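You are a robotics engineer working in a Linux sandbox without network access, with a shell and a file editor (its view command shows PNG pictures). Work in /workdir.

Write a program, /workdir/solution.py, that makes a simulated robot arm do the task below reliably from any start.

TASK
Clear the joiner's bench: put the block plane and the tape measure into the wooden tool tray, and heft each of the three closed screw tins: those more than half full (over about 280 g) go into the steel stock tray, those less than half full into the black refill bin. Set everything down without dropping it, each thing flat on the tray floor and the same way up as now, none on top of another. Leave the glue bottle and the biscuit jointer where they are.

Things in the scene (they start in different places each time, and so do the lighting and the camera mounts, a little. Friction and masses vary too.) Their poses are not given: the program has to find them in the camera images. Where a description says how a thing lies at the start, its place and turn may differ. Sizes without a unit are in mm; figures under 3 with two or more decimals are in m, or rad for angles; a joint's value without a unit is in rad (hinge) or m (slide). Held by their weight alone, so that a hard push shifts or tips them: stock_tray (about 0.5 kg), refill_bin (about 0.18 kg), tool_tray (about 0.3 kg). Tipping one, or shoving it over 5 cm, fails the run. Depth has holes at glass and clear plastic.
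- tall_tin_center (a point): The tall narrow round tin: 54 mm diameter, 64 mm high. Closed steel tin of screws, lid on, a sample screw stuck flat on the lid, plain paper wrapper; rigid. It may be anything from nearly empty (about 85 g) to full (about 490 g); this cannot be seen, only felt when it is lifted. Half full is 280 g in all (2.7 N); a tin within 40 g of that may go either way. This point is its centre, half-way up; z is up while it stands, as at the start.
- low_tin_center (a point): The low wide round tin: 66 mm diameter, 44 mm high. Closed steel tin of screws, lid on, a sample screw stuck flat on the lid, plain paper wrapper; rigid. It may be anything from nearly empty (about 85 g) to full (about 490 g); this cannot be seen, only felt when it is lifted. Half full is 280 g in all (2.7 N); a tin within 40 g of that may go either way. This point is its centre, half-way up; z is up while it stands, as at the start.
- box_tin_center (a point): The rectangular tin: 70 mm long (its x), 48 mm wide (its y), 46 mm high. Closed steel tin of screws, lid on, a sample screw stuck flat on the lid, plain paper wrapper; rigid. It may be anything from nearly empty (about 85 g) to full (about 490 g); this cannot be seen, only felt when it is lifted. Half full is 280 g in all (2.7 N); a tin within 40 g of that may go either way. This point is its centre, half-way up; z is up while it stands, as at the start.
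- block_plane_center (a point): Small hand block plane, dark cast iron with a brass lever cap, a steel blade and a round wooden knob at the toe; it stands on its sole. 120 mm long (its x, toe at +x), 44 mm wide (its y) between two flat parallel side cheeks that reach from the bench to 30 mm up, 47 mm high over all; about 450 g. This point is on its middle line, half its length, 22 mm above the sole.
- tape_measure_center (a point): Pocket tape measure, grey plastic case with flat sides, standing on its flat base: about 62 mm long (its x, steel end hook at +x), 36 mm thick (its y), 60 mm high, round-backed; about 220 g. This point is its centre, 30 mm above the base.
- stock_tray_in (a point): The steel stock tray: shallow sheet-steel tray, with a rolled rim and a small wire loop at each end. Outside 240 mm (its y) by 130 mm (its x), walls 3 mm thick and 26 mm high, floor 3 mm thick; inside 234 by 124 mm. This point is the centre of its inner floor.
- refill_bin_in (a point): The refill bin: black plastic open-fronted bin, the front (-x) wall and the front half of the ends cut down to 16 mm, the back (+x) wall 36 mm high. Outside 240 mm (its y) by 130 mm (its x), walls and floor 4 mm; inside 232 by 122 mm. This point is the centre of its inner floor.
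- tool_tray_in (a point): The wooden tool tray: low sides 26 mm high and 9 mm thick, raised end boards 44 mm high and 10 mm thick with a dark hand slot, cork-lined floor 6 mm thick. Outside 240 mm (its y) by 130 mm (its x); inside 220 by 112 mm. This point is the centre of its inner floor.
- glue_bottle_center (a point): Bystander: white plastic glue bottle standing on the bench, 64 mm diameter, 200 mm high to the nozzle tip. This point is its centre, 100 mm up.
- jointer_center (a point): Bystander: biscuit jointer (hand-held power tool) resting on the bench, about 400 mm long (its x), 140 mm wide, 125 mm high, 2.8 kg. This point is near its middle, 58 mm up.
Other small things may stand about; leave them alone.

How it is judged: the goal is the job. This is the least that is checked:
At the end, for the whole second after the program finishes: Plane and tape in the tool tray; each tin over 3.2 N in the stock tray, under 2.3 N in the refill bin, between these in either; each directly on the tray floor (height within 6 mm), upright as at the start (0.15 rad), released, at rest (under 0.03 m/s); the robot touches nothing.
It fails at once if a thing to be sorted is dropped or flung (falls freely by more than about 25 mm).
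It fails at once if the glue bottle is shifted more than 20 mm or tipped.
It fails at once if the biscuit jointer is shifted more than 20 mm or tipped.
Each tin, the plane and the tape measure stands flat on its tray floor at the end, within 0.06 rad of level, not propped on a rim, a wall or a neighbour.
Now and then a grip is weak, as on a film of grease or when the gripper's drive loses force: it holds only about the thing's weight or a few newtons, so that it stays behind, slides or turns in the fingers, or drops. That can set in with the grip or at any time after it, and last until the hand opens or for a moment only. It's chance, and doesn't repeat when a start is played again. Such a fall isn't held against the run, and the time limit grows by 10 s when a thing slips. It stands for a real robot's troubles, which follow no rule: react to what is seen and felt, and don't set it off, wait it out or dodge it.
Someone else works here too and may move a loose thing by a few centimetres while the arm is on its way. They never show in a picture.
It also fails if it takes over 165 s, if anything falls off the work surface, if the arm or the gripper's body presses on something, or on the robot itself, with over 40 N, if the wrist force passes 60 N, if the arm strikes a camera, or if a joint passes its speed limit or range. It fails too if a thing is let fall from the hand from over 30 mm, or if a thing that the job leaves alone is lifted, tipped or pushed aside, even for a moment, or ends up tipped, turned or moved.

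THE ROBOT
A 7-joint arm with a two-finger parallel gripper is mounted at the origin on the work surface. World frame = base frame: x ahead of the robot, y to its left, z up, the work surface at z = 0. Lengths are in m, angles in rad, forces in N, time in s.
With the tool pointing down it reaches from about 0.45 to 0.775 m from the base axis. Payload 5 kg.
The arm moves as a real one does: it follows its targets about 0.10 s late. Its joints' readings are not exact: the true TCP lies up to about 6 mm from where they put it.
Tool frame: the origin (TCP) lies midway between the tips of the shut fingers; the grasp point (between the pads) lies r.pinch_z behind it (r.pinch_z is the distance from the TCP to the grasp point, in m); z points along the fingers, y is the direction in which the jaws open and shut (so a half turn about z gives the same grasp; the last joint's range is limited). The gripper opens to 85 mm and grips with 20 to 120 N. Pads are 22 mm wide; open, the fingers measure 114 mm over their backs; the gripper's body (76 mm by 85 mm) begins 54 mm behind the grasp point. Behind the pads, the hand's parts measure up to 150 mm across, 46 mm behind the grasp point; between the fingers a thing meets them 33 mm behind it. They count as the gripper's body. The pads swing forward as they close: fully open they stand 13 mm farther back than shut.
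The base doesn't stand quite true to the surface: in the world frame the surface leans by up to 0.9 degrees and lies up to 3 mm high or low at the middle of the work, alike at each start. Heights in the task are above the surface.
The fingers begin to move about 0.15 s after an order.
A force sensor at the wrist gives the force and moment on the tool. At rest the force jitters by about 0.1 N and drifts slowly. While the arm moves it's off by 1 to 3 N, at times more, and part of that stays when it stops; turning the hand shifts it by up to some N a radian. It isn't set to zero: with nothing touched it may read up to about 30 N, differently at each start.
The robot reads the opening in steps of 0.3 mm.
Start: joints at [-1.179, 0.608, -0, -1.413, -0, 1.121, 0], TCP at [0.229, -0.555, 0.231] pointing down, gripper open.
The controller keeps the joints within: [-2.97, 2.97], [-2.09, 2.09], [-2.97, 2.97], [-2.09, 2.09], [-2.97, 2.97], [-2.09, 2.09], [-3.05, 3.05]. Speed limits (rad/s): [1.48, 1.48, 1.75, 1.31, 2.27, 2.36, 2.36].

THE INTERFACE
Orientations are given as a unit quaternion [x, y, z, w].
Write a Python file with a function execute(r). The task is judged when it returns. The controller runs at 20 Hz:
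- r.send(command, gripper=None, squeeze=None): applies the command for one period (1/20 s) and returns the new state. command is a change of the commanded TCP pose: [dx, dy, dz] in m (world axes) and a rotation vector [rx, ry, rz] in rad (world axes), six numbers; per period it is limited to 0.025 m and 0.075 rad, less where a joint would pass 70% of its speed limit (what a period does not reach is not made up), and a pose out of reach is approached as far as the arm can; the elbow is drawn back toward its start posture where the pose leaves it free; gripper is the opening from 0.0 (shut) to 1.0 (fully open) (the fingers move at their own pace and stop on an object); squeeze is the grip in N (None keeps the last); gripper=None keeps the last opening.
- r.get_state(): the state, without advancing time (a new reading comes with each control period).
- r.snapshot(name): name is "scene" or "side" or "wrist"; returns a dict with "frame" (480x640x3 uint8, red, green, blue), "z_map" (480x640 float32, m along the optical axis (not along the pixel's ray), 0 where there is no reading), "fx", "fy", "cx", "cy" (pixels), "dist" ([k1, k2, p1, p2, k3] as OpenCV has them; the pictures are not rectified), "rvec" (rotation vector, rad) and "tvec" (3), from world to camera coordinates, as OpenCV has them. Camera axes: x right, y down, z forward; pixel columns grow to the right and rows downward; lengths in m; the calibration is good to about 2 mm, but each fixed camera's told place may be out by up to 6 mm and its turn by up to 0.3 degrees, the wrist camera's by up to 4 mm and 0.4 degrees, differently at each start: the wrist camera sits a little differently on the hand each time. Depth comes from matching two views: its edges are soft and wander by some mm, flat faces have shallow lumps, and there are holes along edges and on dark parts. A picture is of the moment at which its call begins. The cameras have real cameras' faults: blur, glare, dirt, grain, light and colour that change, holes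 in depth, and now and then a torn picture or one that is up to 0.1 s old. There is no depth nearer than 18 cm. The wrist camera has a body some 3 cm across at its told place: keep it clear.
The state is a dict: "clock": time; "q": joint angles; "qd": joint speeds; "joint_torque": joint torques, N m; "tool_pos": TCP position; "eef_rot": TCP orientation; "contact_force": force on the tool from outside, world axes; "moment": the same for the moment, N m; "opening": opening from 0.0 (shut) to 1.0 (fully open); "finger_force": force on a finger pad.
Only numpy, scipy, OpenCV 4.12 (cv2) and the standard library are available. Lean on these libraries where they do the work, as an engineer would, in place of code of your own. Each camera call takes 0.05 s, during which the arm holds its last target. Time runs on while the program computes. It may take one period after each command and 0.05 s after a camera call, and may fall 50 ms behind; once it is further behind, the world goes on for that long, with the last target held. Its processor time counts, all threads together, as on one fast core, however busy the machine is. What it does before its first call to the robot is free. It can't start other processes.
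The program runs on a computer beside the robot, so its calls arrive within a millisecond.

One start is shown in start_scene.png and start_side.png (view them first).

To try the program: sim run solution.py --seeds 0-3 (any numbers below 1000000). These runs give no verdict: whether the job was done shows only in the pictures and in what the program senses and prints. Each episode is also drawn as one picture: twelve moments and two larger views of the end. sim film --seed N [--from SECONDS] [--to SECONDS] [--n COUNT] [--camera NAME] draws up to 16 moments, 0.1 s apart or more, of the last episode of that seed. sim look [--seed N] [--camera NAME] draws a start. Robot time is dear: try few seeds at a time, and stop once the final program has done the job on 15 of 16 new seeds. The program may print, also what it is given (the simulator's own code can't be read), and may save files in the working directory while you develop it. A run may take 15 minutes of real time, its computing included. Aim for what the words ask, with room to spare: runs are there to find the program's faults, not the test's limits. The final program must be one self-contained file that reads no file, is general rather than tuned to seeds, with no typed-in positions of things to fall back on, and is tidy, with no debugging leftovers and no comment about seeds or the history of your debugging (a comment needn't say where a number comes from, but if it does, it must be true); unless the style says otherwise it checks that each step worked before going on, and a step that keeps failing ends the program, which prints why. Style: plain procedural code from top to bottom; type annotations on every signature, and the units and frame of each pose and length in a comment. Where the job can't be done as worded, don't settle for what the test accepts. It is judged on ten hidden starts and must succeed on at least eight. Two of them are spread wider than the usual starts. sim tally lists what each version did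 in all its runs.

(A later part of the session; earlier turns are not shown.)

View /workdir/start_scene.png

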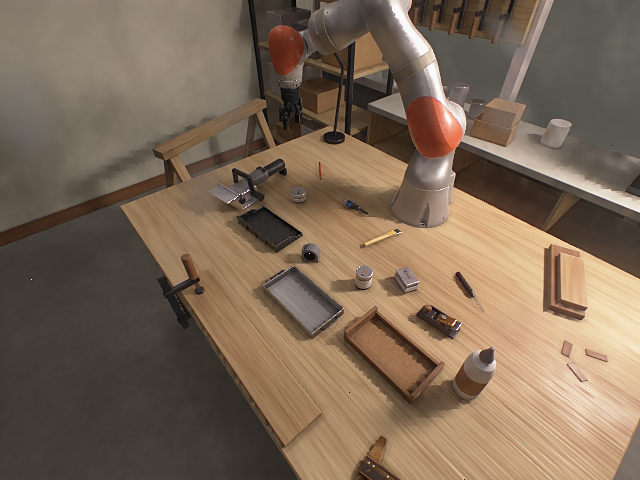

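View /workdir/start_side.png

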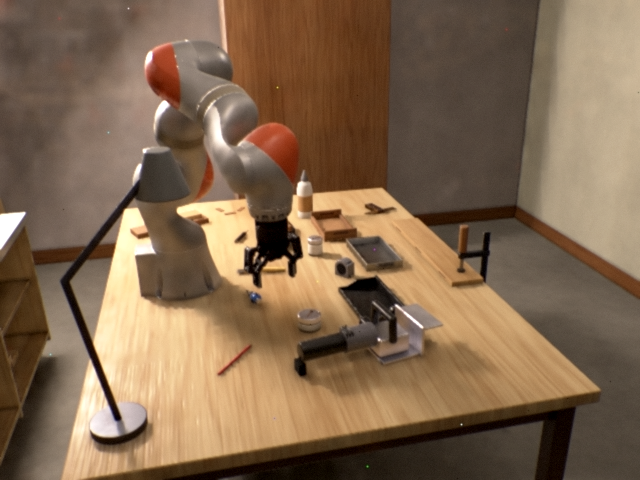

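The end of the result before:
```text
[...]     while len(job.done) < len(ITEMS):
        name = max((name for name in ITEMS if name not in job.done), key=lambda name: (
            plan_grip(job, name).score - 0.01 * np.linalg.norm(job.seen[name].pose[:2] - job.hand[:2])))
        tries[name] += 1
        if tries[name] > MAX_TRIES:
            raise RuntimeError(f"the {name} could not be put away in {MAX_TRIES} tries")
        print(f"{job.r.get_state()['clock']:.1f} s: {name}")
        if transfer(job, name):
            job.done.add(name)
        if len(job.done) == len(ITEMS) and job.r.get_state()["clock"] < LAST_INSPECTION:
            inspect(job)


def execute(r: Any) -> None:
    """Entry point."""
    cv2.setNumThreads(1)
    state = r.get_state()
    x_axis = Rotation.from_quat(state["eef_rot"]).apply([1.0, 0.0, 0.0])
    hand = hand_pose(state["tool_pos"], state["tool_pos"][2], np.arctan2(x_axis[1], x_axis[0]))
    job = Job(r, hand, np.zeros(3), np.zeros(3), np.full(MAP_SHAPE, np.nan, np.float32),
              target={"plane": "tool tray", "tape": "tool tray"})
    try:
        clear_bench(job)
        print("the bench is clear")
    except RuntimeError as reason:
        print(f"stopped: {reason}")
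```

```bash
cd /workdir; cat > hackA.py <<'E'
_p = place; N=[0]
def place(job, name, grip):
    N[0]+=1
    if N[0] in (1,4):   # let go low down, near where it was, turned
        g=job.hand.copy(); g[:2]*=0.97; g[3]+=0.5*(-1 if twist(g)>0 else 1)
        if N[0]==4:
            p=job.seen[job.target[name]].pose; g=hand_pose(p[:2]+.045*heading(p[2]),.13,p[2]+.3)
        travel(job,g); z=bench_z(job,g)+grip.height+.016
        move(job,at_z(g,z),.05); set_fingers(job,SIZE[name][1]+.012); move(job,at_z(g,.12)); set_fingers(job,0.)
        print('   HACK dropped'); return False
    if N[0] in (2,3):
        s=job.seen[job.target[name]]; s.pose=s.pose+([.0,.025,.0] if N[0]==2 else [.02,-.015,.12]); print('   HACK tray',job.target[name])
    return _p(job,name,grip)
E
cat > hackB.py <<'E'
_pp = plan_place; C={}
def plan_place(job,name,grip):
    g=_pp(job,name,grip); C[name]=C.get(name,0)+1
    if C[name]<=2 and name in('plane','low tin'):
        p=job.seen[job.target[name]].pose; u=to_own(g,p,p[2])[0]
        if name=='plane' or len([n for n in job.done if job.target[n]==job.target[name]])==0:
            g[:2]=p[:2]+np.sign(u)*(TRAYS[job.target[name]][0]/2-SIZE[name][0]/2+.012)*heading(p[2]); 
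            if name=='plane': g[:2]=p[:2]+u*heading(p[2])+0*g[:2]; g[3]+=1.1*(-1 if twist(g)>0 else 1)
            print('   HACK rim')
    return g
E
cat solution.py tail.py hackA.py > dev2.py; sim run dev2.py --seeds 13;cat solution.py tail.py hackB.py > dev2.py; sim run dev2.py --seeds 14
```

```text
seed 13: stopped at 81.54 s: the force at the wrist passed 60 N (81.54 s, 4.73 s of it while the program computed)
  peaks (forces smoothed over 0.04 s; joint_speed as a share of its limit): {'wrist_N': 61.12, 'joint_speed': 0.61}; upsets: ['tall_tin was moved 32 mm at 12.8 s']
  printed:
    12.1 s: tall tin
          [13.7] tall tin shift [-17.2 -25.3] base -1.4 tilt 0.09 match 1.00
      it weighs 1.34 N
       HACK dropped
      it fell out of the fingers
          [28.8] tall tin shift [6.2 0.6] base -1.0 tilt 0.02 match 0.97
      tall tin in the refill bin at 316, 337 mm, -5.0 mm off the floor, tilt 0.023 rad
    29.1 s: tall tin
      it weighs 1.55 N
       HACK tray refill bin
          [40.4] refill bin shift [ -1.6 -23.5] base 0.0 tilt 0.00 match 0.99
          [41.5] refill bin shift [ -0.4 -22.6] base 0.0 tilt 0.00 match 1.00
      landing felt 1.0 mm above the expected height
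      tall tin in the refill bin at -81, -2 mm, -0.5 mm off the floor, tilt 0.007 rad
    48.4 s: tape
      it weighs 2.29 N
       HACK tray tool tray
          [59.2] tool tray shift [-21.6  13. ] base 0.0 tilt 0.00 match 0.99
          [60.3] tool tray shift [-21.7  13.1] base 0.0 tilt 0.00 match 0.99
      landing felt 1.4 mm above the expected height
      tape in the tool tray at 65, 2 mm, 0.4 mm off the floor, tilt 0.033 rad
    67.2 s: plane
      it weighs 4.93 N
seed 13 drawn, picture: /workdir/pics/film_19_13.png
1 run
seed 14: ran (55.85 s, 6.15 s of it while the program computed)
  peaks (forces smoothed over 0.04 s; joint_speed as a share of its limit): {'wrist_N': 14.37, 'joint_speed': 0.48}
  printed:
    12.1 s: low tin
          [13.7] low tin shift [ 1.5 -6. ] base -0.6 tilt 0.00 match 1.00
          [15.5] low tin shift [2.9 3.3] base -0.6 tilt 0.00 match 0.97
      could not get a steady view of the low tin
    17.9 s: plane
      it weighs 4.80 N
       HACK rim
       HACK rim
      landing felt 20.8 mm above the expected height
          [33.1] plane NOT FOUND Sighting(pose=array([ 0.65082401, -0.11777892,  2.17296152]), base=np.float64(-0.0017469970406723534), tilt=0.5699999261727506, match=0.39543490139585713)
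      it is not where it was to be set down
          [34.6] plane NOT FOUND Sighting(pose=array([ 0.85091121, -0.14473015,  1.60303792]), base=np.float64(-0.012391958749222134), tilt=0.2351421357190595, match=0.6081211801433408)
    stopped: the plane is not to be seen standing upright on the bench
    end 54.4833 logs/433_369.pkl
seed 14 drawn, picture: /workdir/pics/film_20_14.png
1 run
```

```bash
cd /workdir; sim film --seed 14 --from 29 --to 35 --n 8 --camera wrist; sim film --seed 13 --from 78 --to 81.5 --n 8 --camera wrist; python3 - <<'E'
import pickle
L=pickle.load(open('logs/433_369.pkl','rb'))
for f in L['fits'][:6]:print(f)
for s in L['states']:
    if 12<s['clock']<18 and round(s['clock']*20)%5==0:print(round(s['clock'],1),s['tool_pos'].round(3),s['q'][6].round(2))
E
```

```text
picture: /workdir/pics/part_0_14.png
picture: /workdir/pics/part_1_13.png
(13.6667, 'low tin', True, array([ 0.43311741,  0.36988167, -0.04213473]), np.float64(-0.0005911609722529195), 0.0011333044443332246, 1.0)
(15.5167, 'low tin', True, array([ 0.43600725,  0.37316289, -0.15913885]), np.float64(-0.0005679020035510465), 0.004441762811640282, 0.9696969696969697)
(16.55, 'low tin', True, array([ 0.43597966,  0.37189812, -0.11442315]), np.float64(-0.0005919762061536967), 0.004518757797532662, 0.9767441860465116)
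(17.5917, 'low tin', True, array([ 0.43619905,  0.37323159, -0.3210796 ]), np.float64(-0.000569390452655496), 0.00527195944272713, 0.9615384615384616)
(19.9, 'plane', True, array([0.44572659, 0.16995284, 3.56668894]), np.float64(0.000314255837662678), 0.026459095758834487, 0.9285014691478942)
(28.1417, 'tool tray', True, array([ 0.69021997, -0.09459656,  1.63534973]), np.float64(0.0), 0.0, 0.966728280961183)
12.3 [0.33  0.376 0.339] 0.07
12.5 [0.342 0.377 0.31 ] 0.06
12.8 [0.368 0.378 0.244] 0.03
13.0 [0.399 0.378 0.167] 0.0
13.3 [0.424 0.377 0.108] -0.03
13.5 [0.431 0.376 0.089] -0.04
14.0 [0.432 0.376 0.089] -0.05
14.3 [0.432 0.376 0.089] -0.13
14.5 [0.432 0.374 0.089] -0.33
14.8 [0.432 0.373 0.089] -0.61
15.0 [0.433 0.371 0.09 ] -0.88
15.3 [0.433 0.37  0.09 ] -1.07
15.5 [0.433 0.37  0.09 ] -1.12
16.0 [0.434 0.37  0.09 ] -1.08
16.2 [0.436 0.373 0.09 ] -0.87
16.5 [0.436 0.373 0.09 ] -0.83
17.0 [0.436 0.373 0.09 ] -0.87
17.2 [0.436 0.372 0.09 ] -1.09
17.5 [0.436 0.372 0.09 ] -1.19
```

View /workdir/pics/part_0_14.png

View /workdir/pics/part_1_13.png

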